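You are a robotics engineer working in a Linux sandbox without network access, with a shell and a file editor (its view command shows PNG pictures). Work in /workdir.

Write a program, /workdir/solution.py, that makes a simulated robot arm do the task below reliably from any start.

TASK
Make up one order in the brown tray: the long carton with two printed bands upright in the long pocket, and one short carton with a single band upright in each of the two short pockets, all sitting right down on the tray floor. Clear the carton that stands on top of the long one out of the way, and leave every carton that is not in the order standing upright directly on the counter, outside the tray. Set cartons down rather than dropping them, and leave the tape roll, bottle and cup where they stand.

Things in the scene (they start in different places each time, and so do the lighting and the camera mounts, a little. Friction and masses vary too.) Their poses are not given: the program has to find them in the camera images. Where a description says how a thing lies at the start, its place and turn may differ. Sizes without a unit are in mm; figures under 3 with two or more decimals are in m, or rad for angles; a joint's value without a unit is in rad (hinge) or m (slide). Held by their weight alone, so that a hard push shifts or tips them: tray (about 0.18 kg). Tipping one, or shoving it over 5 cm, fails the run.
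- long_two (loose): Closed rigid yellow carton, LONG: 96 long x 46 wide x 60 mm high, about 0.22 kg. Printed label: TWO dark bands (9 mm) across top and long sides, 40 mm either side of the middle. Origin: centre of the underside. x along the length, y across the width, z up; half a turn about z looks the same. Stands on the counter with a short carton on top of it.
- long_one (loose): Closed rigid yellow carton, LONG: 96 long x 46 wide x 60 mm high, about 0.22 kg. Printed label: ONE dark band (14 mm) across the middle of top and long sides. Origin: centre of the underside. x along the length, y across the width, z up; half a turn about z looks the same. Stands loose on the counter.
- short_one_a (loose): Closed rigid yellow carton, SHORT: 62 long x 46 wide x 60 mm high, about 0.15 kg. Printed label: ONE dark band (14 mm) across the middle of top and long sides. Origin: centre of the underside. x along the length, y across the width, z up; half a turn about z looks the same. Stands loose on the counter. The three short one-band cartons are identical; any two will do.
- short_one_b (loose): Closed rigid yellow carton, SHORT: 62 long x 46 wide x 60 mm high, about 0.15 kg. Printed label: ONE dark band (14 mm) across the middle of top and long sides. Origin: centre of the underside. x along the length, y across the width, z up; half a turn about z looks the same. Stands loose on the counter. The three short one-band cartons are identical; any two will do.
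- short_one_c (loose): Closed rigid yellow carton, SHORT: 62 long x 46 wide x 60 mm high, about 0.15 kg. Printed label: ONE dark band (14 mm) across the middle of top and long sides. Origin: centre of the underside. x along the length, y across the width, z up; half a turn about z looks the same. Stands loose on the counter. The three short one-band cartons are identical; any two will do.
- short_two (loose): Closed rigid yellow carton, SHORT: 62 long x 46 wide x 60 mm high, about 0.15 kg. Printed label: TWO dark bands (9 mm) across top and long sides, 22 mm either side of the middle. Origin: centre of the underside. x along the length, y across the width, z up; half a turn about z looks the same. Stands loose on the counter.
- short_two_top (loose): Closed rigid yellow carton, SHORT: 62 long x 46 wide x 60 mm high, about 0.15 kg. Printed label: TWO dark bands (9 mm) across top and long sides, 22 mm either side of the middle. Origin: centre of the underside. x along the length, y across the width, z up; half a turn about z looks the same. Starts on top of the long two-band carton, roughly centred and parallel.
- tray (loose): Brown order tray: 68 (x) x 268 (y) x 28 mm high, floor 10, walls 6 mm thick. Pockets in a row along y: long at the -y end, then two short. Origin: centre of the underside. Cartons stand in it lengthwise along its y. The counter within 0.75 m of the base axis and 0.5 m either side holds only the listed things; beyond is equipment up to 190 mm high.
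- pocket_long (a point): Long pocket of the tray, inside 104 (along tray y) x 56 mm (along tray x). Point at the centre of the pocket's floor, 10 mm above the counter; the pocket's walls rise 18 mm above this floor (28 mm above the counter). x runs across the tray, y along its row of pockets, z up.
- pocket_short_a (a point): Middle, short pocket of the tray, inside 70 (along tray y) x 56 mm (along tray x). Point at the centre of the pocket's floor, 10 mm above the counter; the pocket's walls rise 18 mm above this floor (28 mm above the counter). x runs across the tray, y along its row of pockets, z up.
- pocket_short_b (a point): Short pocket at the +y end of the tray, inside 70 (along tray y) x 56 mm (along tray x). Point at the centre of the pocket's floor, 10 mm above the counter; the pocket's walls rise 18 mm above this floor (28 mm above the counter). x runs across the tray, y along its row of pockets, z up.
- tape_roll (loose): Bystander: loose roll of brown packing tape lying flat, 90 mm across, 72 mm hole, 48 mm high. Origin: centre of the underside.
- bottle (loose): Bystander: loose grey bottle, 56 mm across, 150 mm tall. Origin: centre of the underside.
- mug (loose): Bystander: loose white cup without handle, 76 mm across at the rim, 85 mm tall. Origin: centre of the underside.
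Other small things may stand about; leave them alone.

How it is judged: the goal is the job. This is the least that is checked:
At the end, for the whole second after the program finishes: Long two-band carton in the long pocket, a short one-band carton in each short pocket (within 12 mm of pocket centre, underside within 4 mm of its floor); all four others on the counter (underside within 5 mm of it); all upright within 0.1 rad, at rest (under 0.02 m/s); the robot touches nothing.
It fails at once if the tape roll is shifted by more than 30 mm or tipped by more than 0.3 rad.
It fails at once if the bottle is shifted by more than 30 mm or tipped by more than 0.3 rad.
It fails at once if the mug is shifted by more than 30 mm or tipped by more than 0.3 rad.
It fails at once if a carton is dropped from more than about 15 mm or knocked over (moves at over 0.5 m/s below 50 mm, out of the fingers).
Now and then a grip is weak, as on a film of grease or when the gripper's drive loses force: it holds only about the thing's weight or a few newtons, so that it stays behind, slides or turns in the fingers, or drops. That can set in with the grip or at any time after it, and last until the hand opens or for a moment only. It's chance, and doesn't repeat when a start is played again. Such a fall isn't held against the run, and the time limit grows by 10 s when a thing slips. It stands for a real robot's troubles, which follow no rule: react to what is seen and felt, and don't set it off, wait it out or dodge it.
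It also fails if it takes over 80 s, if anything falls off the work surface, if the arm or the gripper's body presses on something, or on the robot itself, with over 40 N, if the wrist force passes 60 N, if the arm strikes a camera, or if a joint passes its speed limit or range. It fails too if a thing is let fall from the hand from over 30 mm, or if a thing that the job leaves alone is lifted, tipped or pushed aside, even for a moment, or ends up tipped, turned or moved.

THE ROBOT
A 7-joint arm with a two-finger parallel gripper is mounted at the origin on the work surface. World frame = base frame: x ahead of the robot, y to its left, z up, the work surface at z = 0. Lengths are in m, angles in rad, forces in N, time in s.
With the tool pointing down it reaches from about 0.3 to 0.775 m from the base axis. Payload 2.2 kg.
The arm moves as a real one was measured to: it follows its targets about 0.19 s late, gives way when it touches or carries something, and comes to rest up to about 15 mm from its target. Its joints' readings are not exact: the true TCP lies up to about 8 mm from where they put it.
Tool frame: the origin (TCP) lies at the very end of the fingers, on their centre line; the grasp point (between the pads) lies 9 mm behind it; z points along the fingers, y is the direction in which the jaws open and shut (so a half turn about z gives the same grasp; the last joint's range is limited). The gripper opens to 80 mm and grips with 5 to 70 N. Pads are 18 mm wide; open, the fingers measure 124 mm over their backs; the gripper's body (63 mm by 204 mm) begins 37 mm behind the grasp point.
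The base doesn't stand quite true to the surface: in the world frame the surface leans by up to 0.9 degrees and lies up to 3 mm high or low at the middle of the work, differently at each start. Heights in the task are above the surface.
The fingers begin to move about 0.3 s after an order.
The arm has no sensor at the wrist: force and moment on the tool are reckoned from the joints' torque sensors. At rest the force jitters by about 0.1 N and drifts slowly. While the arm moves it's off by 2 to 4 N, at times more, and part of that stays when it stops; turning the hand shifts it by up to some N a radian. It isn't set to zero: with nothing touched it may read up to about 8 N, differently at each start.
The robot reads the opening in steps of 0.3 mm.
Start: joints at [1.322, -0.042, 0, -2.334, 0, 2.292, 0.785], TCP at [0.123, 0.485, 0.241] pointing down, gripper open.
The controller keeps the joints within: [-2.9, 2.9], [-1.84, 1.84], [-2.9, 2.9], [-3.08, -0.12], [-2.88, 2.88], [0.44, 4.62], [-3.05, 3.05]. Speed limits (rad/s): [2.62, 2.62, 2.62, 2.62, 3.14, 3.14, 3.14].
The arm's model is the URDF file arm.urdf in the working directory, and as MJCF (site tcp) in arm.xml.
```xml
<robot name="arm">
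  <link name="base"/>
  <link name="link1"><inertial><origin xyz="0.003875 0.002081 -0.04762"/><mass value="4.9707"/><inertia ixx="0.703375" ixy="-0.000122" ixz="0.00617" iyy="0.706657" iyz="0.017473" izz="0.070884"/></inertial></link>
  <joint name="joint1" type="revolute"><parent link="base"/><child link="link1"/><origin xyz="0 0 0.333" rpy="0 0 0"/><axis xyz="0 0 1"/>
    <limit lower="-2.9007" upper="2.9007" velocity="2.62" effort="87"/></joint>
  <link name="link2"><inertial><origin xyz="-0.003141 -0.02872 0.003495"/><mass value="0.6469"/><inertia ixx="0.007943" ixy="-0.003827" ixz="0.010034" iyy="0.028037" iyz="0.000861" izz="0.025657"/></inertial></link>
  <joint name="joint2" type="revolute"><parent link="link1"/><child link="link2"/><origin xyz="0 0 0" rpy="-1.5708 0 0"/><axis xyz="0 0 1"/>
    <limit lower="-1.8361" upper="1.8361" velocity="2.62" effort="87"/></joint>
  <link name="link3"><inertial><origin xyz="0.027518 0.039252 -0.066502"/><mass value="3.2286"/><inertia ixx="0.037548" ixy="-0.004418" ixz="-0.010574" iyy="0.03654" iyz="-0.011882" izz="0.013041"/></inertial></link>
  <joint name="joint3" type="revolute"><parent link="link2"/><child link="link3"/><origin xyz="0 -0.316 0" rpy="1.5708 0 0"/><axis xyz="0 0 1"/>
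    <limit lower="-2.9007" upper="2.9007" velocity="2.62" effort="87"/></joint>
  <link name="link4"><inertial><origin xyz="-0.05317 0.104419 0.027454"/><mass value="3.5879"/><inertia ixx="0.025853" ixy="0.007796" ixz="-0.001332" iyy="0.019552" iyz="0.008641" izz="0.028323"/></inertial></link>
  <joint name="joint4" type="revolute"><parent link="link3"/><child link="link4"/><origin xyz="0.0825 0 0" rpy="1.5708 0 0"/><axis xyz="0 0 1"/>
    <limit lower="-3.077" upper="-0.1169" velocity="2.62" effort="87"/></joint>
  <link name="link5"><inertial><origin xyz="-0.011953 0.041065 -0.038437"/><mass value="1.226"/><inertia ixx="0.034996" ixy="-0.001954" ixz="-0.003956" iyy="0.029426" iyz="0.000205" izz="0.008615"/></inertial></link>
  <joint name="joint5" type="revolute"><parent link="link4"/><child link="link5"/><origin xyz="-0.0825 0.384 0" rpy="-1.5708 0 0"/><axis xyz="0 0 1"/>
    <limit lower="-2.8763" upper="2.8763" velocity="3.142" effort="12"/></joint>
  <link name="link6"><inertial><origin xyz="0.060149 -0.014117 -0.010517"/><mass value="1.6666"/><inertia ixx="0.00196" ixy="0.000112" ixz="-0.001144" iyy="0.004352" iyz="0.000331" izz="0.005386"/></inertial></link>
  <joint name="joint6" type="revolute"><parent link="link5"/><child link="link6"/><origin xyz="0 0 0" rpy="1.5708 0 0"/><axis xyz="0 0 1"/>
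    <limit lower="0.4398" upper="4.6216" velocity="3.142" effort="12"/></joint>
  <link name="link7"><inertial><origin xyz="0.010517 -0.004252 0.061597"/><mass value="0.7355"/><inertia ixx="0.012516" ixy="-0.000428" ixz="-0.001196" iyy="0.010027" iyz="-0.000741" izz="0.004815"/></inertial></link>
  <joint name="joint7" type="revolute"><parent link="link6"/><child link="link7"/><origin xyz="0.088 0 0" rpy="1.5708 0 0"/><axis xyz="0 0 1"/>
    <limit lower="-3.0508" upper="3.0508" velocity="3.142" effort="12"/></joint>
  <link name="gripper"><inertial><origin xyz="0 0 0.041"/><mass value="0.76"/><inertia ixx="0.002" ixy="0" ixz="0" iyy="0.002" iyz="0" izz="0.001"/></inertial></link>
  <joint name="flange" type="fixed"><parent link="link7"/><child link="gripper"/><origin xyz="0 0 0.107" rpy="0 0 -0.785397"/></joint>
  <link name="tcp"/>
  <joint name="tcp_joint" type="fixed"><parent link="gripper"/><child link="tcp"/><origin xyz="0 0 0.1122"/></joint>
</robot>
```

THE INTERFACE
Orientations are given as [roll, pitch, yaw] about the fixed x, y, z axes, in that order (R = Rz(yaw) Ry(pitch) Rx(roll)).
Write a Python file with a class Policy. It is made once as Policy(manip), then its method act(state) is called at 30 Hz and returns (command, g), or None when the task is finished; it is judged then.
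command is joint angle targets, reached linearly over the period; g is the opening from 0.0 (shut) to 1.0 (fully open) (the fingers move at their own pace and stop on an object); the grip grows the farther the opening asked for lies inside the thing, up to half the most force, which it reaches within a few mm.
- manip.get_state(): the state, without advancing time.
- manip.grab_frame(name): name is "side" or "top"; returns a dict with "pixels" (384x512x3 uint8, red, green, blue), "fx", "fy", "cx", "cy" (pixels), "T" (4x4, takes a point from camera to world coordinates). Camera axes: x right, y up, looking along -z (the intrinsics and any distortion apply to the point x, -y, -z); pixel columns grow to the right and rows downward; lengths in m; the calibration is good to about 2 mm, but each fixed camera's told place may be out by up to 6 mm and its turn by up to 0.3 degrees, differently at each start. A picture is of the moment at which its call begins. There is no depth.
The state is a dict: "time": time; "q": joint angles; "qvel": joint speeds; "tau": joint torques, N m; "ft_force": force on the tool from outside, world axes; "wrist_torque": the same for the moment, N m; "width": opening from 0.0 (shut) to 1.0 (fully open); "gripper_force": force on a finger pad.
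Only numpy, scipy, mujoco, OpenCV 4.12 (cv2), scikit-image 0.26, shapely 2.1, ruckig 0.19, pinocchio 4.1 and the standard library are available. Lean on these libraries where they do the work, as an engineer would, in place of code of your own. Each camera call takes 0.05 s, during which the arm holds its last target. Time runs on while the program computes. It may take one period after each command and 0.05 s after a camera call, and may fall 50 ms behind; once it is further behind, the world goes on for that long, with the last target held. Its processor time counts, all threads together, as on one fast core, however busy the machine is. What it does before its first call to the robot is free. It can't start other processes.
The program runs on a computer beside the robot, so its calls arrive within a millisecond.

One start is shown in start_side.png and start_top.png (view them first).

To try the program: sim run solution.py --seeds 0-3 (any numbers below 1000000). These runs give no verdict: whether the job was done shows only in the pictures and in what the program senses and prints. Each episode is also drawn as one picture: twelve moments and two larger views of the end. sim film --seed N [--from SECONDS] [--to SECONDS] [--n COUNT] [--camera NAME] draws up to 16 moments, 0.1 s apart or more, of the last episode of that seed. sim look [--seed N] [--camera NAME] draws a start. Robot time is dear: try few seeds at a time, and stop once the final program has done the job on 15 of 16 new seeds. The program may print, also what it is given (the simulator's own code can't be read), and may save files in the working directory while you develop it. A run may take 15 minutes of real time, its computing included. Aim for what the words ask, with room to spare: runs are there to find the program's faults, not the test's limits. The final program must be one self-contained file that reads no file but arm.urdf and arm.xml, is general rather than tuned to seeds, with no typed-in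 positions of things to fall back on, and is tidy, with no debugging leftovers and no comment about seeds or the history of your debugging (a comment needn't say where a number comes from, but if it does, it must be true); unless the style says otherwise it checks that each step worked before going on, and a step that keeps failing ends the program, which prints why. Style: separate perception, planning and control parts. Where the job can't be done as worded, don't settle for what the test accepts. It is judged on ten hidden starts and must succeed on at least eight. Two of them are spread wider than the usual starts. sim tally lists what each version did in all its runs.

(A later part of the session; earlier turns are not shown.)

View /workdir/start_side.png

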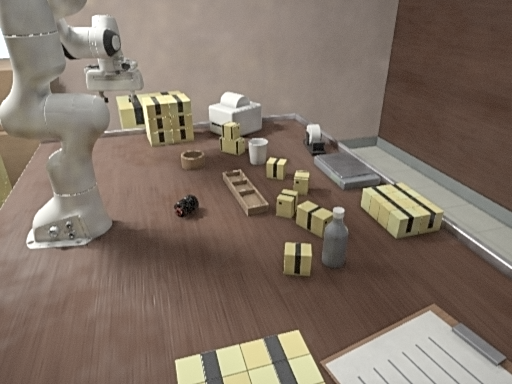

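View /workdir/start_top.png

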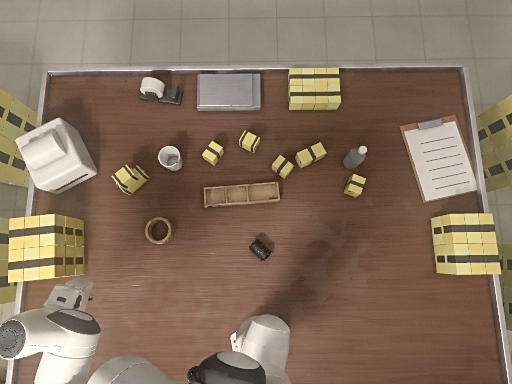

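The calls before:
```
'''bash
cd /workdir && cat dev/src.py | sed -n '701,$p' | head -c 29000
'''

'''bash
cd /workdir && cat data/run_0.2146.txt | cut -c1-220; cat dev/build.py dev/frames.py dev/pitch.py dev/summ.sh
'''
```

```text
        score, group = max(matches, key=lambda match: match[0])
        DEBUG('  found', [c.kind for c in group], group[0].p, score)
        found += group
        left[group[0].kind] -= 1
    return found


def align_rim(view, tray, blockers, reach):
    """Lay the tray's walls on bright ridges within reach of where it is thought to be: (contrast, tray)."""
    half, camera = tray.shape.half - [TRAY_WALL / 2, TRAY_WALL / 2, 0], view.camera
    ridge = [([x, y, half[2]], EX) for x in (-half[0], half[0]) for y in np.linspace(-0.12, 0.12, 16)]
    ridge += [([x, y, half[2]], EY) for x in np.linspace(-0.02, 0.02, 7)
              for y in [p.y + (p.length + TRAY_WALL) / 2 for p in POCKETS] + [-half[1]]]
    middle, across = (np.array(part) for part in zip(*ridge))
    shown = camera.depths(tray.p + middle @ tray.R.T - camera.p, blockers, 0.002) > 1
    if shown.sum() < 12:
        return 0.0, tray
    lines = np.concatenate([(middle + across * side)[shown] for side in (0, -0.006, 0.006)])
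    for span, step in ((reach, 0.002), (0.002, 0.0007)):
        steps = np.arange(-span, span + 1e-9, step)
        shifts = np.array(list(itertools.product(steps, steps, [0])))
        options = []
        for turn in steps[np.abs(steps) < 0.015] / half[1]:
            R = rot(EZ * turn) @ tray.R
            light = sample(view.sharp, camera.project(tray.p + shifts[:, None] + lines @ R.T))
            on, left, right = np.split(light, 3, axis=1)
            contrast = np.clip(on - np.maximum(left, right), -20, 30).mean(1)
            options.append((contrast.max(), tray.p + shifts[contrast.argmax()], R))
        contrast, p, R = max(options, key=lambda option: option[0])
        tray = replace(tray, p=p, R=R)
    return contrast, tray


def find_tray(top, cartons):
    """The tray is the oblong that is a little yellower than the counter; its dividers tell its ends apart."""
    cell, camera = 0.004, top.camera
    grid = np.stack(np.meshgrid(np.arange(0.1, 0.85, cell), np.arange(-0.55, 0.55, cell), [0.02], indexing="ij"), -1)
    grid = grid[:, :, 0]
    boxes = [c.box for c in cartons]
    counter = np.median(sample(top.yellow, camera.project(grid)))
    tint = np.clip(top.yellow - counter, 0, 20) * ~top.silhouette(boxes, 0.008)
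    plan = sample(tint.astype(np.float32), camera.project(grid)) * in_zone(grid).astype(np.float32)
    offsets = np.stack(np.mgrid[-39:40, -39:40], -1) * cell
    best = (-np.inf,)
    for yaw in np.arange(0, np.pi, np.pi / 40):
        outside = (np.abs(offsets @ rot(EZ * yaw)[:2, :2]) - SHAPES["tray"].half[:2]).max(-1)
        template = np.clip(-outside / cell, -1, 1) * (outside < 0.016)
        _, score, _, at = cv2.minMaxLoc(cv2.filter2D(plan, -1, template, borderType=cv2.BORDER_CONSTANT))
        if score > best[0]:
            best = score, grid[at[1], at[0]], yaw
    ends = [align_rim(top, resting("tray", best[1], best[2] + flip), boxes, 0.012) for flip in (0, np.pi)]
    DEBUG('  tray', [round(e[0], 1) for e in ends])
    return max(ends, key=lambda end: end[0])[1]


def outline_points(xy, profile, camera, grow):
    """Points along the outline of a round thing at each xy, as the camera sees it, moved outwards by grow."""
    heights, radii = np.array(profile).T
    z = np.linspace(0.01, heights[-1] - 0.005, 7)
    r = np.interp(z, heights, radii) + grow
    arc = np.linspace(-1.2, 1.2, 5)
    ends = [np.c_[sign * (radii[k] + 1.5 * grow) * np.cos(arc), (radii[k] + grow) * np.sin(arc), 0 * arc + heights[k]]
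            for k, sign in ((0, -1), (-1, 1))]
    local = np.concatenate([np.c_[0 * z, r, z], np.c_[0 * z, -r, z]] + ends)
    away = xy - camera.p[:2]
    away = (away / np.linalg.norm(away, axis=1, keepdims=True))[:, None]
    flat = xy[:, None] + away * local[:, :1] + away[..., ::-1] * [-1, 1] * local[:, 1:2]
    return np.dstack([flat, np.broadcast_to(local[:, 2], flat.shape[:2])])


def peak(score, xy, span, step):
    """The best-scoring place within span of xy, and its score."""
    places = xy + np.mgrid[-span:span + 1e-9:step, -span:span + 1e-9:step].reshape(2, -1).T
    scores = score(places)
    return places[scores.argmax()], scores.max()


def find_bystanders(views, scene):
    """The mug and the bottle are grey shapes on the red-brown counter; the tape roll is a pale ring."""
    top, maps = views[0], []
    for view in views:
        counter = view.camera.project(np.mgrid[0.2:0.7:0.03, -0.4:0.4:0.03, 0:1].reshape(3, -1).T[None])
        red, light = np.median(sample(view.red, counter)), np.median(sample(view.light, counter))
        grey = np.clip(1 - view.red / red, 0, 0.8) * (view.yellow < 25) * (view.light > 0.5 * light)
        maps.append((view.camera, grey.astype(np.float32)))

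    def grey_score(xy, name):
        total = 0
        for camera, grey in maps:
            inner, outer = (sample(grey, camera.project(outline_points(xy, ROUND_THINGS[name], camera, grow)))
                            for grow in (-0.005, 0.006))
            total = total + (inner - 0.8 * outer).mean(1)
        return total

    def brightness(xy):
        axis = np.array([[[*xy, z] for z in (0.03, 0.05, 0.07)]])
        return np.mean([np.log(sample(view.light, view.camera.project(axis))) for view in views])

    places = np.mgrid[0.15:0.8:0.012, -0.58:0.58:0.012].reshape(2, -1).T
    places = places[in_zone(places, 0.15)]
    scores = np.maximum(grey_score(places, "mug"), grey_score(places, "bottle"))
    first = places[scores.argmax()]
    second = places[np.argmax(scores * (np.linalg.norm(places - first, axis=1) > 0.06))]
    options = []
    for pair in ((first, second), (second, first)):
        (mug, a), (bottle, b) = (peak(lambda at: grey_score(at, name), xy, 0.024, 0.002)
                                 for name, xy in zip(("mug", "bottle"), pair))
        options.append((a + b + brightness(mug) - brightness(bottle), {"mug": mug, "bottle": bottle}))
    DEBUG('  grey', [round(o[0], 2) for o in options])
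    found = max(options, key=lambda option: option[0])[1]

    def posts(name):
        profile = ROUND_THINGS[name]
        return [Post(found[name], max(low[1], high[1]), high[0]) for low, high in zip(profile, profile[1:])]

    others = [t.box for t in scene.cartons + [scene.tray] + posts("mug")]
    pale = np.where(top.silhouette(others, 0.004), np.nan, top.yellow + 0.3 * top.light)

    def ring_score(xy):
        height, radius = ROUND_THINGS["tape"][-1]
        angles = np.arange(20) * np.pi / 10
        rim, hole, around = (
            sample(pale, top.camera.project(np.c_[xy, np.full(len(xy), height)][:, None]
                                            + r * np.c_[np.cos(angles), np.sin(angles), 0 * angles]))
            for r in ((radius + TAPE_HOLE_RADIUS) / 2, TAPE_HOLE_RADIUS - 0.009, radius + 0.009))
        return np.clip(np.nan_to_num(rim - np.maximum(hole, around)), -15, 15).mean(1)

    places = np.r_[places, places + 0.006]
    found["tape"], _ = peak(ring_score, places[ring_score(places).argmax()], 0.008, 0.002)
    return [post for name in found for post in posts(name)]


def find_clutter(top, scene, arm):
    """Whatever else is not counter: oddments in the work zone as posts, equipment beyond it as points."""
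    cell = 0.004
    grid = np.stack(np.meshgrid(np.arange(0.1, 0.95, cell), np.arange(-0.7, 0.7, cell), [0.0], indexing="ij"), -1)
    grid = grid[:, :, 0]
    uv, zone = top.camera.project(grid), in_zone(grid)
    light, yellow, red = (sample(channel, uv) for channel in (top.light, top.yellow, top.red))
    typical_red = np.median(red[zone])
    odd = ((light < 0.4 * np.median(light[zone])) | (np.abs(yellow - np.median(yellow[zone])) > 14)
           | (red < 0.35 * typical_red) | (red > 1.9 * typical_red))
    known = top.silhouette([t.box for t in scene.cartons + scene.posts + [scene.tray]] + arm, 0.008)
    odd &= sample(known.astype(np.float32), uv) == 0
    odd = cv2.morphologyEx(odd.astype(np.uint8), cv2.MORPH_OPEN, np.ones((3, 3), np.uint8)) > 0
    count, labels = cv2.connectedComponents(cv2.dilate((odd & zone).astype(np.uint8), np.ones((3, 3), np.uint8)))
    posts = []
    for label in range(1, count):
        centre, radius = cv2.minEnclosingCircle(grid[labels == label][:, :2].astype(np.float32) * 1000)
        if 0.012 < radius / 1000 < 0.08:
            posts.append(Post(np.array(centre) / 1000, radius / 1000, ODDMENT_HEIGHT))
    return posts, grid[::2, ::2][(odd & ~zone)[::2, ::2]][:, :2]


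@dataclass
class Hold:
    """A carton in the hand: its turn in the tool frame and the calibration's key to its place there."""
    kind: str
    R: np.ndarray
    key: int
    width: float


class Perception:
    """Keeps the scene and the calibration up to date from the cameras."""

    # How far a carton must turn in the fingers for its edges to show it for certain.
    CLEAR_TURN = {"long_two": 0.045, "long_one": 0.045, "short_two": 0.09, "short_one": 0.09}

    def __init__(self, manip, calibration):
        self.manip, self.calibration, self.scene = manip, calibration, Scene()

    def views(self, names=("top", "side")):
        return [View(name, self.manip.grab_frame(name), self.calibration) for name in names]

    def robot_boxes(self, q=None):
        state = self.manip.get_state()
        q = state["q"] if q is None else q
        return (hand_boxes(self.calibration.tool(q), state["width"] * MAX_OPENING)
                + self.calibration.kinematics.arm_boxes(q))

    def surroundings(self, thing):
        """What may hide a thing, as blockers and walls."""
        scene = self.scene
        blockers = [t.box for t in scene.cartons + scene.posts if t is not thing] + self.robot_boxes()
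        return blockers, ([] if thing is scene.tray else scene.tray_walls())

    def sync(self):
        for thing in self.scene.cartons + [self.scene.tray]:
            if thing.key is not None:
                thing.p = np.r_[self.calibration.value(thing.key)[:2], thing.p[2]]

    def enrol(self, thing, height_sigma=0.0003):
        thing.key = self.calibration.add(thing.p, [0.02, 0.02, height_sigma])

    def locate(self, view, thing, reach=0):
        """Fuse one picture of a resting thing. True if it fits, False if it does not, None if the thing is hidden."""
        blockers, walls = self.surroundings(thing)
        if view.camera.share_seen(thing.box, [b for b in blockers if view.name == "side" or b.p[2] > 0.1]) < 0.3:
            return None
        if thing is self.scene.tray:
            seen = sight(view, thing, TRAY, [EZ], blockers, walls)
        elif view.name == "side" and self.scene.pocket_of(thing):
            seen = sight(view, thing, CARTON_AT_TRAY, [], blockers, walls)
        else:
            seen = sight(view, thing, RESTING_CARTON, [EZ], blockers, walls, reach)
        if not seen:
            return seen
        if not self.calibration.see_resting(view.name, thing.key, seen.pixel, seen.noise):
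            return False
        if view.name == "top":
            thing.R = seen.thing.R
        self.sync()
        return True

    def first_survey(self):
        views = top, side = self.views()
        scene = self.scene
        scene.cartons = find_cartons(top)
        scene.tray = find_tray(top, scene.cartons)
        in_view = [c for c in scene.cartons if c.kind != "long_two"]
        for carton in in_view:
            found = fit([top], carton, ON_COUNTER, [c.box for c in in_view if c is not carton])
            if found is not None:
                carton.p, carton.R = found.thing.p, found.thing.R
        for thing in in_view + [scene.tray]:
            self.enrol(thing)
            if not self.locate(top, thing):
                raise Failure(f"the {thing.kind} in the top picture does not match its model")
        far_first = sorted(scene.cartons, key=lambda c: -np.linalg.norm(c.p - side.camera.p))
        shift, _ = best_shift(side, far_first, 12)
        self.calibration.see_resting("side", scene.tray.key, side.camera.project(scene.tray.p) + shift, 4 * np.eye(2))
        self.sync()
        scene.posts = find_bystanders(views, scene)
        for thing in in_view + [scene.tray]:
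            self.locate(side, thing)
        oddments, scene.equipment = find_clutter(top, scene, self.robot_boxes())
        scene.posts += oddments

    def relocate(self, views, thing):
        """Find a thing that rests about where it is thought to. True if the pictures bear that out."""
        top, side = views
        if thing.key is None:
            group = [replace(thing, R=rot(EZ * turn) @ thing.R) for turn in np.linspace(-0.4, 0.4, 5)]
            thing.R = max(group, key=lambda guess: best_shift(top, [guess], 5)[1]).R
            self.enrol(thing)
        if not self.locate(top, thing, 3):
            self.calibration.loosen(thing.key, [0.01, 0.01, 0])
            if not self.locate(top, thing, 5):
                return False
        return self.locate(side, thing) is not False

    def review(self, cartons):
        """Check on the tray and some cartons after a move."""
        views = self.views()
        self.calibration.loosen(self.scene.tray.key, [0.001, 0.001, 0])
        for carton in cartons:
            if not self.relocate(views, carton):
                raise Setback(f"a {carton.kind} carton is not standing where it should")
        self.follow_tray(views)

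    def glance_at_tray(self, hold):
        """Check on the tray from the side while a carton hangs over it."""
        self.scene.cartons.append(self.held(hold, self.manip.get_state()["q"]))
        self.locate(self.views(["side"])[0], self.scene.tray)
        self.scene.cartons.pop()

    def follow_tray(self, views):
        """Keep up with the tray if it has been nudged. A well-filled one may show too little to tell."""
        top, side = views
        tray = self.scene.tray
        if self.locate(top, tray) is False:
            blockers, _ = self.surroundings(tray)
            contrast, _ = align_rim(top, tray, blockers, 0.002)
            better, shifted = align_rim(top, tray, blockers, 0.024)
            seen = sight(top, shifted if better > contrast + 2 else tray, TRAY, [EZ], blockers, [])
            if seen:
                tray.R = seen.thing.R
                tray.p = top.camera.on_plane(seen.pixel, tray.p[2])[0]
                self.enrol(tray)
                self.locate(top, tray)
        self.locate(side, tray)

    def survey_again(self):
        """After a mishap: keep the cartons that are still in place and search for the others, however they lie."""
        views = top, _ = self.views()
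        scene, kept = self.scene, []
        for carton in scene.cartons:
            if top.camera.share_seen(carton.box, self.robot_boxes()) < 0.5:
                still = True
            elif carton.key is None:
                still = any(c.underside > 0.05 and np.linalg.norm((c.p - carton.p)[:2]) < 0.03 and self.unmoved(top, c)
                            for c in scene.cartons if c.key is not None)
            else:
                still = self.unmoved(top, carton)
            if still:
                kept.append(carton)
        scene.cartons = kept
        while missing := Counter(INVENTORY) - Counter(c.kind for c in scene.cartons):
            carton = self.find_stray(views, missing)
            DEBUG('  stray', carton.kind, carton.p, carton.R[2])
            carton.handled = True
            scene.cartons.append(carton)
            self.enrol(carton, 0.0003 if np.abs(carton.R[2]).max() > 1 - 1e-9 else 0.002)
            for view in views:
                self.locate(view, carton)
        self.calibration.loosen(scene.tray.key, [0.002, 0.002, 0])
        self.follow_tray(views)

    def unmoved(self, top, carton):
        seen = sight(top, carton, RESTING_CARTON, [EZ], *self.surroundings(carton))
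        return (bool(seen) and seen.misfit < 0.4 and np.linalg.norm(seen.thing.p - carton.p) < 0.0025
                and np.abs(seen.thing.R - carton.R).max() < 0.05)

    def find_stray(self, views, kinds):
        top, scene = views[0], self.scene
        taken = top.silhouette([c.box for c in scene.cartons], 0.006)
        sorts = [((kind,), rest) for kind in kinds for rest in RESTS]
        matches = [match for centre, bounds in yellow_blobs(top, taken)
                   for match in match_blob(top, centre, bounds, taken, sorts, scene.tray)]
        options = []
        for _, (guess,) in sorted(matches, key=lambda match: -match[0])[:4]:
            blockers, walls = self.surroundings(guess)
            found = fit([top], guess, ON_COUNTER, blockers)
            found = found and fit(views, found.thing, IN_SPACE, blockers, walls)
            if found is None:
                continue
            for flip in np.r_[np.zeros((1, 3)), EX[None] * np.pi]:
                carton = replace(found.thing, R=found.thing.R @ rot(flip))
                likeness = [best_shift(view, [carton], 0, hidden_from(view, carton, blockers, walls))[1] for view in views]
                options.append((sum(likeness) - found.misfit, carton))
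                DEBUG('   option', carton.kind, carton.p, carton.R[2], likeness, found.misfit)
        if not options:
            raise Failure(f"a carton is lost: {', '.join(kinds)}")
        return settled(max(options, key=lambda option: option[0])[1])

    def take(self, carton, q, width):
        """Note that the fingers have shut on a carton."""
        tool = self.calibration.tool(q)
        R = tool.R.T @ carton.R
        gripped = R[:, np.argmax(np.abs(R[1]))]
        R = rot(np.cross(gripped, EY * np.sign(gripped[1]))) @ R
        place = (carton.p - tool.p) @ tool.R * [1, 0, 1]
        hold = Hold(carton.kind, R, self.calibration.add(place, [0.02, 0.0004, 0.02]), width)
        self.calibration.tie(hold.key, q, carton.key, tool.R.T[[0, 2]], [0.0008, 0.0006])
        self.scene.cartons.remove(carton)
        return hold

    def held(self, hold, q):
        return Thing(hold.kind, self.calibration.held_centre(hold.key, q), self.calibration.tool(q).R @ hold.R)

    def check_hold(self, hold, oblique):
        """Look at the carton in the hand. False if it has slid or turned.

        Only an oblique view tells how; the hold is then brought up to date.
        """
        q = self.manip.get_state()["q"]
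        side, = self.views(["side"])
        carton, tool = self.held(hold, q), self.calibration.tool(q)
        blockers, walls = self.surroundings(carton)
        if side.camera.share_seen(carton.box, blockers) < 0.3:
            return True
        self.calibration.loosen(hold.key, np.abs(tool.R[2]) * 0.0012)
        if not oblique:
            seen = sight(side, carton, CARTON_AT_TRAY, [], blockers, walls, 2)
            return seen is None or bool(seen) and self.fuse_held(hold, q, seen)

        jaw_axis, pinch = tool.R[:, 1], tool.p - tool.R[:, 2] * PAD_SETBACK

        def measure(angles, reach):
            """The best sighting from guesses turned about the pinch, and whether the carton has clearly turned."""
            guesses = [Thing(hold.kind, pinch + R @ (carton.p - pinch), R @ carton.R)
                       for R in (rot(jaw_axis * angle) for angle in angles)]
            sightings = [sight(side, guess, HELD_CARTON, [jaw_axis], blockers, walls, reach) for guess in guesses]
            best = min(filter(None, sightings), key=lambda s: s.misfit, default=None)
            if best is None:
                return sightings[0], False
            sharp = sight(side, best.thing, HELD_CARTON_EDGES, [jaw_axis], blockers, walls)
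            best, clear_turn = sharp or best, self.CLEAR_TURN[hold.kind] * (1 if sharp else 2)
            DEBUG('  hold turn', Rotation.from_matrix(best.thing.R @ carton.R.T).as_rotvec() @ jaw_axis)
            if Rotation.from_matrix(best.thing.R @ carton.R.T).magnitude() > clear_turn:
                return best, True
            square = sight(side, replace(carton, p=best.thing.p), HELD_CARTON, [], blockers, walls)
            return square and (sight(side, square.thing, HELD_CARTON_EDGES, [], blockers, walls) or square), False

        seen, turned = measure([0.0], 6)
        if seen is None or seen and not turned and self.fuse_held(hold, q, seen):
            return True
        seen, turned = measure(np.linspace(-0.9, 0.9, 7), 8)
        if seen:
            hold.R = tool.R.T @ seen.thing.R
            self.calibration.loosen(hold.key, [0.015, 0, 0.015] if turned else 0.003 * EX + 0.015 * np.abs(tool.R[2]))
            self.fuse_held(hold, q, seen)
        return False

    def fuse_held(self, hold, q, seen):
        plausible = self.calibration.see_held("side", hold.key, q, seen.pixel, seen.noise)
        self.sync()
        return plausible

    def leave(self, hold, q, level, touched):
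        """Note that a carton has been set down on a surface at the given level."""
        carton = self.held(hold, q)
        DEBUG('  leave: underside %.4f' % (carton.underside - level))
        carton = replace(laid_flat(carton, level), handled=True)
        self.enrol(carton)
        self.calibration.tie(hold.key, q, carton.key, np.eye(3), [0.0007, 0.0007, 0.0009 if touched else 0.01])
        self.scene.cartons.append(carton)
        self.sync()
        return carton


# ======================================================================================
# Planning
# ======================================================================================

POINTING_DOWN = rot(EX * np.pi)
WRIST_CENTRE = np.pi / 4  # the hand's yaw, less its bearing from the base, with the last joint at zero


def to_polar(pose):
    """Radius, bearing, height, wrist turn and the two components of the hand's lean."""
    lean = np.cross(-EZ, pose.R[:, 2])
    lean *= np.arccos(np.clip(-pose.R[2, 2], -1, 1)) / (np.linalg.norm(lean) + 1e-12)
    bearing = heading(pose.p)
    turn = wrap(heading(rot(-lean) @ pose.R[:, 0]) - bearing - WRIST_CENTRE)
    return np.r_[np.hypot(*pose.p[:2]), bearing, pose.p[2], turn, lean[:2]]


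def from_polar(c):
    R = rot([c[4], c[5], 0]) @ rot(EZ * (c[1] + c[3] + WRIST_CENTRE)) @ POINTING_DOWN
    return Pose(np.array([c[0] * np.cos(c[1]), c[0] * np.sin(c[1]), c[2]]), R)


def raised(pose, height):
    return Pose(pose.p + EZ * height, pose.R)


def surface_points(box, spacing):
    grid = np.stack(np.meshgrid(*(np.linspace(-h, h, int(np.ceil(2 * h / spacing)) + 1) for h in box.half)), -1)
    grid = grid.reshape(-1, 3)
    return box.p + grid[np.isclose(np.abs(grid), box.half).any(1)] @ box.R.T


class Obstacles:
    """Things as upright prisms with rounded corners."""

    HEADROOM_WEIGHT = 2  # heights are known better than places

    def __init__(self, things, posts=()):
        rows = [[*post.xy, 1, 0, 0, 0, post.radius, post.height] for post in posts]
        for thing in things:
            yaw = heading(thing.R[:, np.argmin(np.abs(thing.R[2]))])
            extent = np.abs(rot(-EZ * yaw) @ thing.R) @ thing.shape.half
            rows.append([*thing.p[:2], np.cos(yaw), np.sin(yaw), *extent[:2], 0, thing.p[2] + extent[2]])
        self.rows = np.array(rows).reshape(-1, 8)

    def gaps(self, points):
        """Sideways distance from each nearby prism to each point, and each point's height above its top."""
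        low, high = points[:, :2].min(0) - 0.2, points[:, :2].max(0) + 0.2
        near = self.rows[((self.rows[:, :2] > low) & (self.rows[:, :2] < high)).all(1)]
        x, y, cos, sin, length, width, radius, height = near.T[..., None]
        dx, dy = points[:, 0] - x, points[:, 1] - y
        a, b = np.abs(cos * dx + sin * dy) - length, np.abs(cos * dy - sin * dx) - width
        return np.hypot(np.maximum(a, 0), np.maximum(b, 0)) + np.minimum(np.maximum(a, b), 0) - radius, points[:, 2] - height

    def clearance(self, points):
        """Room left by points that come straight down to where they are."""
        beside, above = self.gaps(points)
        return np.maximum(beside, self.HEADROOM_WEIGHT * above).min(initial=self.HEADROOM_WEIGHT * points[:, 2].min())

    def lift_needed(self, points, margin):
        beside, above = self.gaps(points)
        return margin - above[beside < margin].min(initial=points[:, 2].min())


Grasp = namedtuple("Grasp", "p R width cost")  # the tool's pose in the carton's frame
Move = namedtuple("Move", "carton grasp goal opening release room merit")


def tool_pose(carton, grasp):
    return Pose(carton.p + carton.R @ grasp.p, carton.R @ grasp.R)


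def grasps_for(carton):
    """Pinches across the carton from above or aslant, plainest first."""
    half, grasps = carton.shape.half, []
    for jaw in range(3):
        if 2 * half[jaw] > MAX_OPENING - 0.015 or abs(carton.R[2, jaw]) > 0.72:
            continue
        along, up = sorted((k for k in range(3) if k != jaw), key=lambda k: abs(carton.R[2, k]))
        e_jaw, e_along, e_up = np.eye(3)[[jaw, along, up]] * [[1], [1], [np.sign(carton.R[2, up])]]
        offsets = [x for x in (0, 0.01, -0.01, 0.02, -0.02, 0.034, -0.034) if abs(x) < half[along] - 0.009]
        for slant, offset, inset in itertools.product(np.radians(np.arange(-45, 46, 15)), offsets, (0.018, 0.011, 0.005)):
            approach = rot(e_jaw * slant) @ -e_up
            tip = e_along * offset + e_up * (half[up] - inset) + approach * PAD_SETBACK
            cost = (0.01 * abs(slant) + 0.15 * abs(offset) + 5 * offset ** 2 + 0.5 * (0.018 - inset)
                    + 0.2 * (2 * half[jaw] - 0.046))
            grasps.append(Grasp(tip, np.c_[np.cross(e_jaw, approach), e_jaw, approach], 2 * half[jaw], cost))
    return sorted(grasps, key=lambda grasp: grasp.cost)


def half_turned(thing):
    return replace(thing, R=rot(EZ * np.pi) @ thing.R)


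class Planner:
    """Chooses what to move where, how to hold it, and the way there."""

    AMPLE_ROOM, FAIR_ROOM, TIGHT_ROOM, LEAST_ROOM = 0.017, 0.0095, 0.007, 0.001
    FLYOVER_MARGIN = 0.03
    MAX_LEAN, MAX_OUTWARD_LEAN, MAX_TWIST = np.radians([52, 20, 95])

    def __init__(self, calibration):
        self.calibration = calibration
        finger, _, palm, _ = hand_boxes(Pose(np.zeros(3), np.eye(3)), 0.0)
        self.finger = surface_points(finger, 0.008)
        angles = np.arange(24) * np.pi / 12
        wrist = [np.c_[r * np.cos(angles), r * np.sin(angles), np.full(24, -z)]
                 for r, z in ((0.05, 0.125), (0.09, 0.135), (0.09, 0.16), (0.07, 0.2), (0.07, 0.25))]
        palm_points = surface_points(palm, 0.011)
        self.body = np.concatenate([palm_points[palm_points[:, 2] > -0.12]] + wrist)
        self.coarse_body = np.concatenate([surface_points(palm, 0.035)] + wrist[1:2])

    def fingers(self, opening):
        finger = self.finger + EY * opening / 2
        return np.r_[finger, finger * [1, -1, 1]]

    def outline(self, pose, opening, load):
        """Points on the hand and on what it carries, in the tool frame."""
        carried = [] if load is None else [(surface_points(load.box, 0.025) - pose.p) @ pose.R]
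        return np.concatenate([self.coarse_body, self.fingers(opening)[::5]] + carried)

    @staticmethod
    def obstacles(scene):
        """Bystanders get a wider berth until a first carton has tied the arm to the cameras."""
        doubt = 0.0 if any(c.handled for c in scene.cartons) else 0.006
        return Obstacles(scene.cartons + [scene.tray], [replace(p, radius=p.radius + doubt) for p in scene.posts])

    @staticmethod
    def equipment_gap(scene, points):
        """Distance from what was seen beyond the work zone to the points that are low enough to meet it."""
        points = points[(points[:, 2] < EQUIPMENT_HEIGHT + 0.01) & ~in_zone(points, -0.03)]
        if not len(points) or not len(scene.equipment):
            return np.inf
        return cKDTree(scene.equipment).query(points[:, :2], distance_upper_bound=0.03)[0].min()

    def lean_allowed(self, pose):
        """Fingers that point far out from the base would take the wrist through its straight posture."""
        outward = pose.R[:2, 2] @ pose.p[:2] / np.linalg.norm(pose.p[:2])
        return -pose.R[2, 2] > np.cos(self.MAX_LEAN) and outward < np.sin(self.MAX_OUTWARD_LEAN)

    def reach(self, q, *poses):
        """The joint angles after going from q through the poses in turn; None if that comes near a limit."""
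        kinematics, a = self.calibration.kinematics, to_polar(self.calibration.tool(q))
        for b in map(to_polar, poses):
            if abs(b[3]) > 2.6:
                return None
            leaning = np.abs([a[4:], b[4:]]).max() > 0.1
            for c in np.linspace(a, b, 25 if leaning else 3)[1:]:
                q = self.calibration.joints_for(from_polar(c), q)
                if (q is None or np.any((q < kinematics.LOW + 0.15) | (q > kinematics.HIGH - 0.15))
                        or np.abs(q[[2, 4]]).max() > self.MAX_TWIST):
                    return None
            a = b
        return q

    def room_at(self, scene, obstacles, carton, grasp, gap_weight):
        """The room the hand has around a carton, and the opening that gives it."""
        pose = tool_pose(carton, grasp)
        if not self.
```

```text
0.0   found ['short_one'] [ 0.679 -0.023  0.03 ] 0.96043461561203
0.0   found ['short_one'] [ 0.387 -0.367  0.03 ] 0.9576226472854614
0.0   found ['long_one'] [0.568 0.331 0.03 ] 0.9422634243965149
0.0   found ['short_two'] [0.465 0.426 0.03 ] 0.9374425411224365
0.0   found ['short_one'] [0.381 0.281 0.03 ] 0.9271177649497986
0.0   found ['long_two', 'short_two'] [ 0.527 -0.299  0.03 ] 0.9269294738769531
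0.0   tray [np.float32(12.8), np.float32(16.2)]
0.0   sight top short_one seen 0.97 misfit 0.19
0.0    upd [-0.005 -0.005] chi 1.749577026173532e-06 sd [0.172 0.172]
0.0   sight top short_one seen 0.98 misfit 0.19
0.0    upd [-0.003  0.001] chi 2.4721318029451663e-07 sd [0.173 0.171]
0.0   sight top long_one seen 0.98 misfit 0.20
0.0    upd [ 0.002 -0.002] chi 2.464537927817932e-07 sd [0.171 0.171]
0.0   sight top short_two seen 0.97 misfit 0.23
0.0    upd [-0.003 -0.002] chi 4.333616980556327e-07 sd [0.174 0.172]
0.0   sight top short_one seen 0.98 misfit 0.22
0.0    upd [-0.     0.003] chi 2.852790817571086e-07 sd [0.174 0.172]
0.0   sight top short_two seen 0.69 misfit 0.21
0.0    upd [-0.083  0.006] chi 0.00019188104737484821 sd [0.176 0.172]
0.0   sight top tray seen 1.00 misfit 0.49
0.0    upd [-0.07  -0.618] chi 0.013682212555745294 sd [0.253 0.251]
0.0    upd [1. 1.] chi 0.28534564777466237 sd [2. 2.]
0.0   grey [np.float32(1.99), np.float32(0.79)]
0.0   sight side short_one seen 0.16 misfit 0.31
0.0   sight side short_one seen 0.99 misfit 0.35
0.0    upd [ 0.758 -1.2  ] chi 0.46309773453312025 sd [0.173 0.173]
0.0   sight side long_one seen 0.94 misfit 0.44
0.0    upd [0.5   1.454] chi 1.7256831259319592 sd [0.185 0.177]
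0.0   sight side short_two seen 0.89 misfit 0.34
0.0    upd [ 0.112 -0.024] chi 0.10744787976589129 sd [0.175 0.179]
0.0   sight side short_one seen 0.93 misfit 0.38
0.0    upd [-0.175 -0.176] chi 0.6283787448860565 sd [0.182 0.178]
0.0   sight side short_two seen 0.61 misfit 0.29
0.0    upd [ 0.051 -0.253] chi 0.326769977388152 sd [0.174 0.176]
0.0   sight side tray seen 0.93 misfit 0.40
0.0    upd [-0.072 -0.097] chi 0.12174504875730172 sd [0.252 0.252]
0.0 MOVE short_two [ 0.527 -0.298  0.09 ] -> [0.44 0.1  0.03] room 0.0170 merit 0.0170 0.08 0.08 [0.    0.    0.003]
5.6    upd [-0. -0.] chi 1.922663346572157e-06 sd [0.001 0.001]
8.2   sight side short_two seen 0.49 misfit 0.19
8.2   sight side short_two seen 0.56 misfit 0.62
8.2   hold turn -0.08310749567009014
8.2   sight side short_two seen 0.49 misfit 0.21
8.2   sight side short_two seen 0.56 misfit 0.62
8.2    upd [0.882 0.243] chi 1.1092681763063066 sd [0.299 0.309]
9.3   sight side short_two seen 0.52 misfit 0.11
9.3    upd [1.566 0.369] chi 2.191699041265254 sd [0.558 0.558]
9.3   correct [  0.899  -3.04  -22.348]
10.7   leave: underside 0.0003
10.7    upd [0. 0. 0.] chi 0.03977442725200969 sd [0.001 0.001 0.001]
13.1   sight top short_two seen 0.98 misfit 0.21
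13.1    upd [ 0.09  -0.327] chi 0.42846224513923925 sd [0.171 0.174]
13.1   sight side short_two seen 1.00 misfit 0.48
13.1    upd [0.03  0.014] chi 0.016189370546907767 sd [0.186 0.179]
13.1   sight top long_two seen 0.96 misfit 0.19
13.1    upd [-0.361  1.138] chi 0.04933046318228176 sd [0.171 0.171]
13.1   sight side long_two seen 0.88 misfit 0.35
13.1    upd [0.237 0.173] chi 0.6112975882645608 sd [0.172 0.173]
13.1   sight top tray seen 1.00 misfit 0.49
13.1    upd [ 0.037 -0.027] chi 0.011874570128012258 sd [0.253 0.251]
13.1   sight side tray seen 0.90 misfit 0.40
13.1    upd [-0.069 -0.087] chi 0.12456082563022072 sd [0.252 0.252]
13.1 MOVE short_one [0.384 0.282 0.03 ] -> [0.586 0.187 0.04 ] room 0.0170 merit 0.0170 0.08 0.08 [0.    0.    0.003]
17.2    upd [-0. -0.] chi 5.927836801360739e-06 sd [0.001 0.001]
19.1   correct [ -0.  -0. -40.]
20.8 PRINT Setback: TEST rim.
23.0   sight top short_one seen 0.96 misfit 0.19
23.0   sight top short_one seen 0.98 misfit 0.19
23.0   sight top long_one seen 0.98 misfit 0.19
23.0   sight top short_two seen 0.97 misfit 0.22
23.0   sight top long_two seen 0.95 misfit 0.19
23.0   sight top short_two seen 0.98 misfit 0.21
23.0    option short_one [0.587 0.185 0.049] [-0.311 -0.047  0.949] [0.9512947201728821, 0.9393558502197266] 0.5935108996813262
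23.0    option short_one [0.587 0.185 0.049] [-0.311  0.047 -0.949] [0.8952106237411499, 0.9317839741706848] 0.5935108996813262
23.0    option short_one [0.587 0.185 0.049] [-0.287  0.031 -0.957] [0.8954854011535645, 0.9156752228736877] 0.7222121610716445
23.0    option short_one [0.587 0.185 0.049] [-0.287 -0.031  0.957] [0.9498522281646729, 0.9322188496589661] 0.7222121610716445
23.0    option short_one [0.578 0.17  0.054] [-0.969  0.234  0.083] [0.6726653575897217, 0.5252907872200012] 0.8228761900513512
23.0    option short_one [0.578 0.17  0.054] [-0.969 -0.234 -0.083] [0.6342474818229675, 0.5300050377845764] 0.8228761900513512
23.0    option short_one [0.586 0.192 0.037] [0.246 0.925 0.289] [0.8277091979980469, 0.5959247350692749] 0.8664780585859233
23.0    option short_one [0.586 0.192 0.037] [ 0.246 -0.925 -0.289] [0.791236162185669, 0.5372728705406189] 0.8664780585859233
23.0   stray short_one [0.587 0.185 0.049] [-0.311 -0.047  0.949]
23.0   sight top short_one seen 0.92 misfit 0.27
23.0    upd [ 0.004 -0.018] chi 1.2047625656117521e-05 sd [0.173 0.176]
23.0   sight side short_one seen 0.56 misfit 0.59
23.0    upd [-0.708  0.076] chi 2.0988492016441205 sd [0.442 0.186]
23.0   sight top tray seen 0.78 misfit 0.56
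23.0    upd [-0.063 -0.056] chi 0.01868590821819765 sd [0.259 0.252]
23.0   sight side tray seen 0.77 misfit 0.44
23.0    upd [-0.059 -0.059] chi 0.06437134502210139 sd [0.254 0.253]
23.0 MOVE short_one [0.587 0.185 0.049] -> [0.4  0.22 0.03] room 0.0170 merit 0.0170 0.08 0.08 [0.    0.    0.003]
27.0    upd [0. 0.] chi 2.9759717270827958e-08 sd [0.001 0.001]
28.6   sight side short_one seen 0.46 misfit 0.16
28.6   sight side short_one seen 0.53 misfit 0.38
28.6   hold turn 0.06127798767061445
28.6   sight side short_one seen 0.46 misfit 0.16
28.6   sight side short_one seen 0.54 misfit 0.42
28.6    upd [-0.359 -0.027] chi 0.3319929096296382 sd [0.285 0.29 ]
29.6   sight side short_one seen 0.56 misfit 0.14
29.6    upd [ 0.712 -0.078] chi 1.3882800214364037 sd [0.561 0.564]
29.6   correct [  0.117  -0.037 -22.027]
30.9   leave: underside 0.0005
30.9    upd [0.    0.    0.001] chi 0.18974481209020527 sd [0.001 0.001 0.001]
33.2   sight top short_one seen 0.91 misfit 0.19
33.2    upd [-0.62  -0.513] chi 2.9703184183087257 sd [0.172 0.174]
33.2   sight side short_one seen 0.94 misfit 0.45
33.2    upd [ 0.056 -0.124] chi 0.34846883539306334 sd [0.197 0.177]
33.2   sight top tray seen 1.00 misfit 0.49
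33.2    upd [0.104 0.019] chi 0.06006992681231334 sd [0.253 0.251]
33.2   sight side tray seen 0.90 misfit 0.40
33.2    upd [-0.015 -0.044] chi 0.025091611041458812 sd [0.252 0.252]
33.2 MOVE short_one [0.4   0.219 0.03 ] -> [0.585 0.187 0.04 ] room 0.0170 merit 0.0170 0.08 0.08 [0.    0.    0.003]
36.7    upd [ 0. -0.] chi 7.896132072987055e-07 sd [0.001 0.001]
38.0   sight side short_one seen 0.28 misfit 0.09
38.0   sight side short_one seen 0.40 misfit 0.41
38.0   hold turn 0.03796901688905182
38.0   sight side short_one seen 0.28 misfit 0.10
38.0   sight side short_one seen 0.41 misfit 0.46
38.0    upd [ 0.253 -0.234] chi 0.5628396669057789 sd [0.294 0.293]
39.0   sight side short_one seen 0.36 misfit 0.13
39.0    upd [0.857 0.21 ] chi 1.6859815008765002 sd [0.657 0.569]
39.0   correct [  0.329   0.086 -40.338]
40.7   leave: underside 0.0005
40.7    upd [0.    0.    0.001] chi 0.12964281797425706 sd [0.001 0.001 0.001]
43.0   sight top short_one seen 0.80 misfit 0.24
43.0    upd [0.172 0.175] chi 0.47258390491334623 sd [0.173 0.174]
43.0   sight side short_one seen 0.39 misfit 0.23
43.0    upd [0.328 0.286] chi 0.500727726475541 sd [0.61  0.568]
43.0   sight top tray seen 0.80 misfit 0.57
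43.0    upd [-0.066 -0.048] chi 0.03849108627919917 sd [0.259 0.252]
43.0   sight side tray seen 0.78 misfit 0.44
43.0    upd [-0.074 -0.047] chi 0.07499426272831594 sd [0.254 0.253]
43.0 MOVE short_one [ 0.389 -0.366  0.03 ] -> [0.575 0.112 0.04 ] room 0.0170 merit 0.0170 0.08 0.08 [0.    0.    0.003]
47.6    upd [-0.  0.] chi 1.7474266035542416e-08 sd [0.001 0.001]
50.2   sight side short_one seen 0.21 misfit 0.28
50.2   sight side short_one seen 0.39 misfit 0.75
50.2   hold turn 0.33232193296040086
50.2   sight side short_one seen 0.35 misfit 0.34
50.2   sight side short_one seen 0.18 misfit 0.35
50.2   sight side short_one seen 0.17 misfit 0.31
50.2   sight side short_one seen 0.21 misfit 0.28
50.2   sight side short_one seen 0.13 misfit 0.17
50.2   sight side short_one seen 0.29 misfit 0.36
50.2   sight side short_one seen 0.28 misfit 0.40
50.2   sight side short_one seen 0.39 misfit 0.75
50.2   hold turn 0.33232193296040086
50.2    upd [ 1.01 -2.37] chi 0.3301231654905382 sd [0.39  0.596]
50.2 PRINT The carton has slipped in the fingers; allowing for that.
52.0   sight side short_one seen 0.24 misfit 0.15
52.0    upd [0.268 4.191] chi 19.920280978307943 sd [0.856 0.621]
52.0   correct [ -0.247  -0.965 -48.975]
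53.4 PRINT The carton met the tray's rim; lining it up again.
54.5   sight side tray seen 0.72 misfit 0.62
54.5    upd [-0.12  -0.093] chi 0.09668487911801178 sd [0.258 0.258]
55.7   sight side short_one seen 0.29 misfit 0.09
55.7   sight side short_one seen 0.43 misfit 0.47
55.7   hold turn -0.3487112617936613
55.7   sight side short_one seen 0.27 misfit 0.09
55.7   sight side short_one seen 0.29 misfit 0.09
55.7   sight side short_one seen 0.29 misfit 0.09
55.7   sight side short_one seen 0.29 misfit 0.09
55.7   sight side short_one seen 0.32 misfit 0.25
55.7   sight side short_one seen 0.28 misfit 0.14
55.7   sight side short_one seen 0.20 misfit 0.13
55.7   sight side short_one seen 0.44 misfit 0.47
55.7   hold turn -0.3543817160106195
55.7    upd [ 1.513 -0.771] chi 0.29474274199231265 sd [0.29  0.364]
55.7 PRINT The carton has slipped in the fingers; allowing for that.
57.4   sight side short_one seen 0.34 misfit 0.15
57.4    upd [ 0.151 -0.169] chi 0.10067364488178708 sd [0.59  0.632]
57.4   correct [  0.267  -0.433 -39.796]
59.2   leave: underside 0.0015
59.2    upd [0.    0.    0.002] chi 0.8134380837151545 sd [0.001 0.001 0.001]
61.6   sight top short_one seen 0.74 misfit 0.22
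61.6    upd [-0.329 -0.091] chi 0.3187849318700265 sd [0.173 0.175]
61.6   sight side short_one seen 0.32 misfit 0.20
61.6    upd [ 0.181 -3.442] chi 17.297282370827407 sd [0.583 0.822]
61.6   sight top tray seen 0.61 misfit 0.64
61.6    upd [ 0.207 -0.122] chi 0.25740427206334454 sd [0.272 0.255]
61.6   sight side tray seen 0.61 misfit 0.52
61.6    upd [-0.201 -0.033] chi 0.3447977183993576 sd [0.262 0.255]
61.6 MOVE long_two [ 0.53  -0.299  0.03 ] -> [0.562 0.019 0.04 ] room 0.0152 merit 0.0106 0.08 0.08 [0.008 0.    0.003]
65.3    upd [-0.  0.] chi 1.7180606914064786e-05 sd [0.001 0.001]
68.5   sight side long_two seen 0.31 misfit 0.18
68.5   sight side long_two seen 0.45 misfit 0.40
68.5   hold turn 0.004697117253929423
68.5   sight side long_two seen 0.31 misfit 0.18
68.5   sight side long_two seen 0.46 misfit 0.41
68.5    upd [ 0.383 -0.215] chi 1.0847581673608073 sd [0.284 0.285]
69.8   sight side long_two seen 0.51 misfit 0.14
69.8    upd [ 0.284 -0.099] chi 0.25806696415168096 sd [0.56  0.576]
69.8   correct [  0.225   0.344 -39.905]
71.6   leave: underside -0.0001
71.6    upd [ 0.  0. -0.] chi 0.0005972482589571433 sd [0.001 0.001 0.001]
73.9   sight top long_two seen 0.80 misfit 0.24
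73.9    upd [-0.009  0.031] chi 0.012248202745260476 sd [0.172 0.172]
73.9   sight side long_two seen 0.46 misfit 0.14
73.9    upd [-0.019  0.125] chi 0.03987673998349856 sd [0.57  0.632]
73.9   sight top tray seen 0.35 misfit 0.77
73.9   sight top tray seen 0.35 misfit 0.77
73.9   sight side tray seen 0.40 misfit 0.61
73.9    upd [-0.14  -0.399] chi 1.6866992265265444 sd [0.271 0.268]
73.9 PRINT The order is complete.
73.9 cal [-11.235   3.522  -0.817   3.429   3.646   2.616  -4.6     1.498  -0.25    0.143   0.827   0.533   0.772   1.597  -1.001  -1.315   2.025  -1.411   0.556  -0.795  -0.608  -2.735]
73.9 final short_one [1.273 2.24  0.   ]
73.9 final short_one [ 1.393 -0.395  0.   ]
73.9 final long_two [1.152 0.829 0.   ]
import re
src=open('/workdir/dev/src.py').read()
open('/workdir/dev/dbg.py','w').write(src+'''
import pickle
np.set_printoptions(precision=3,suppress=True,linewidth=200)
LINES=[];NOW=[0]
def DEBUG(*a): LINES.append('%.1f '%NOW[0]+' '.join(map(str,a)))
_print=print
def print(*a): _print('%.1f'%NOW[0],*a); DEBUG('PRINT',*a)
class Rec:
    def __init__(s,m): s.m=m; s.fr=[]
    def get_state(s): return s.m.get_state()
    def grab_frame(s,n):
        st=s.m.get_state(); f=s.m.grab_frame(n); s.fr.append((n,st,f)); return f
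_P=Policy
SIGHTS=[]; _sight=sight
def sight(view,thing,style,axes,blockers,walls,reach=0):
    if style is HELD_CARTON and reach==6: c=view.camera; SIGHTS.append((NOW[0],view.calibration.told['side'],view.calibration.mean[:22].copy(),(thing.kind,thing.p,thing.R),axes,[tuple(b) for b in blockers],[tuple(b) for b in walls]))
    return _sight(view,thing,style,axes,blockers,walls,reach)
class Policy(_P):
    def __init__(s,m): s.rec=Rec(m); s.log=[]; super().__init__(s.rec)
    def act(s,st):
        NOW[0]=st['time']
        try: r=super().act(st)
        except Exception:
            import traceback; print(traceback.format_exc()); r=None
        a=s.task.arm; s.log.append((st,a.reference,a.command,a.opening,a.calibration.mean[:22].copy()))
        if r is None or st['time']>79 and len(s.log)%90==0:
            name='data/run_%.4f'%s.rec.fr[0][2]['T'][0,3]
            DEBUG('cal',a.calibration.mean[:22]*1e3)
            sc=s.task.scene
            for c in sc.cartons:
                p=sc.pocket_of(c)
                if p: DEBUG('final',c.kind,(c.p-sc.in_pocket(p).p)@sc.tray.R*1e3)
            pickle.dump(SIGHTS,open(name+'.sights','wb')); pickle.dump((s.log,s.rec.fr),open(name+'.pkl','wb')); open(name+'.txt','w').write('\\n'.join(LINES)+'\\n'); _print(name)
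        return r
''')
open('/workdir/solution.py','w').write(''.join(l for l in src.splitlines(True) if 'DEBUG' not in l))
import sys; sys.path.insert(0,'dev')
from tp import *
log,fr=pickle.load(open('data/run_%s.pkl'%sys.argv[1],'rb')); c=Calibration(Kinematics()); ims=[]
T=np.array([l[0]['time'] for l in log])
for n,st,f in fr:
    if n!='side' or c.tool(st['q']).p[2]>.17: continue
    c.told[n]=f; c.mean[:22]=log[np.searchsorted(T,st['time'])-1][4]; cam=c.camera(n); tool=c.tool(st['q'])
    u=np.round(cam.project(tool.p)).astype(int); k=6; w=27
    im=cv2.resize(cv2.getRectSubPix(f['pixels'],(2*w+1,2*w+1),tuple(map(float,u)))[...,::-1],None,fx=k,fy=k,interpolation=cv2.INTER_CUBIC); im2=im.copy()
    for b in hand_boxes(tool,st['width']*.08)[:3]:
        cv2.polylines(im2,[cv2.convexHull(np.round(((cam.project(corners(b))-u+w+.5)*k-.5)*16).astype('i4'))],True,(255,0,0),1,cv2.LINE_AA,4)
    cv2.putText(im,'%.1f'%st['time'],(5,20),0,.7,(0,0,255),2); ims.append(im if len(sys.argv)>2 else np.hstack([im,im2]))
n=6 if len(sys.argv)>2 else 3
ims=ims[:18]
while len(ims)%n: ims.append(ims[0]*0)
cv2.imwrite('/tmp/a.png',np.vstack([np.hstack(ims[i:i+n]) for i in range(0,len(ims),n)]))
import sys,glob; sys.path.insert(0,'dev')
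from tp import *
S=[x for f in glob.glob('data/*.sights') for x in pickle.load(open(f,'rb'))]; c=Calibration(Kinematics())
for layers in (('yellow','yellow'),('yellow','colour'),('yellow','edges')):
    out=[];o2=[]
    for t,f,m,th,ax,b,w in S:
        c.mean[:22]=m; v=View('side',f,c); th=Thing(*th); b=[Box(*x) for x in b]; w=[Box(*x) for x in w]; st=HELD_CARTON._replace(layers=layers,worst_misfit=2)
        s=sight(v,th,st,ax,b,w,6); out.append(Rotation.from_matrix(s.thing.R@th.R.T).as_rotvec()@ax[0])
        s=sight(v,th,st,[],b,w,6)
        if th.kind!='short_two': o2.append(s.pixel-v.camera.project(th.p))
    print(layers,np.array(out),np.std(out),np.mean(o2,0),np.std(o2,0))
mis=[]
for t,f,m,th,ax,b,w in S:
    c.mean[:22]=m; v=View('side',f,c); th=Thing(*th); b=[Box(*x) for x in b]; w=[Box(*x) for x in w]
    s=sight(v,th,HELD_CARTON,[],b,w,6); e=sight(v,s.thing,HELD_CARTON_EDGES,[],b,w); print(th.kind,s.pixel-v.camera.project(th.p),e and (e.pixel-v.camera.project(th.p),round(e.misfit,2),np.sqrt(np.diag(e.noise))))
for f in $(ls -tr data/run*.txt | tail -$1); do echo "== $f"; grep -E "MOVE|PRINT|final|leave|turn|stray|chi [1-9][0-9]+\." $f | grep -v "e-0" | cut -c1-150; done
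```

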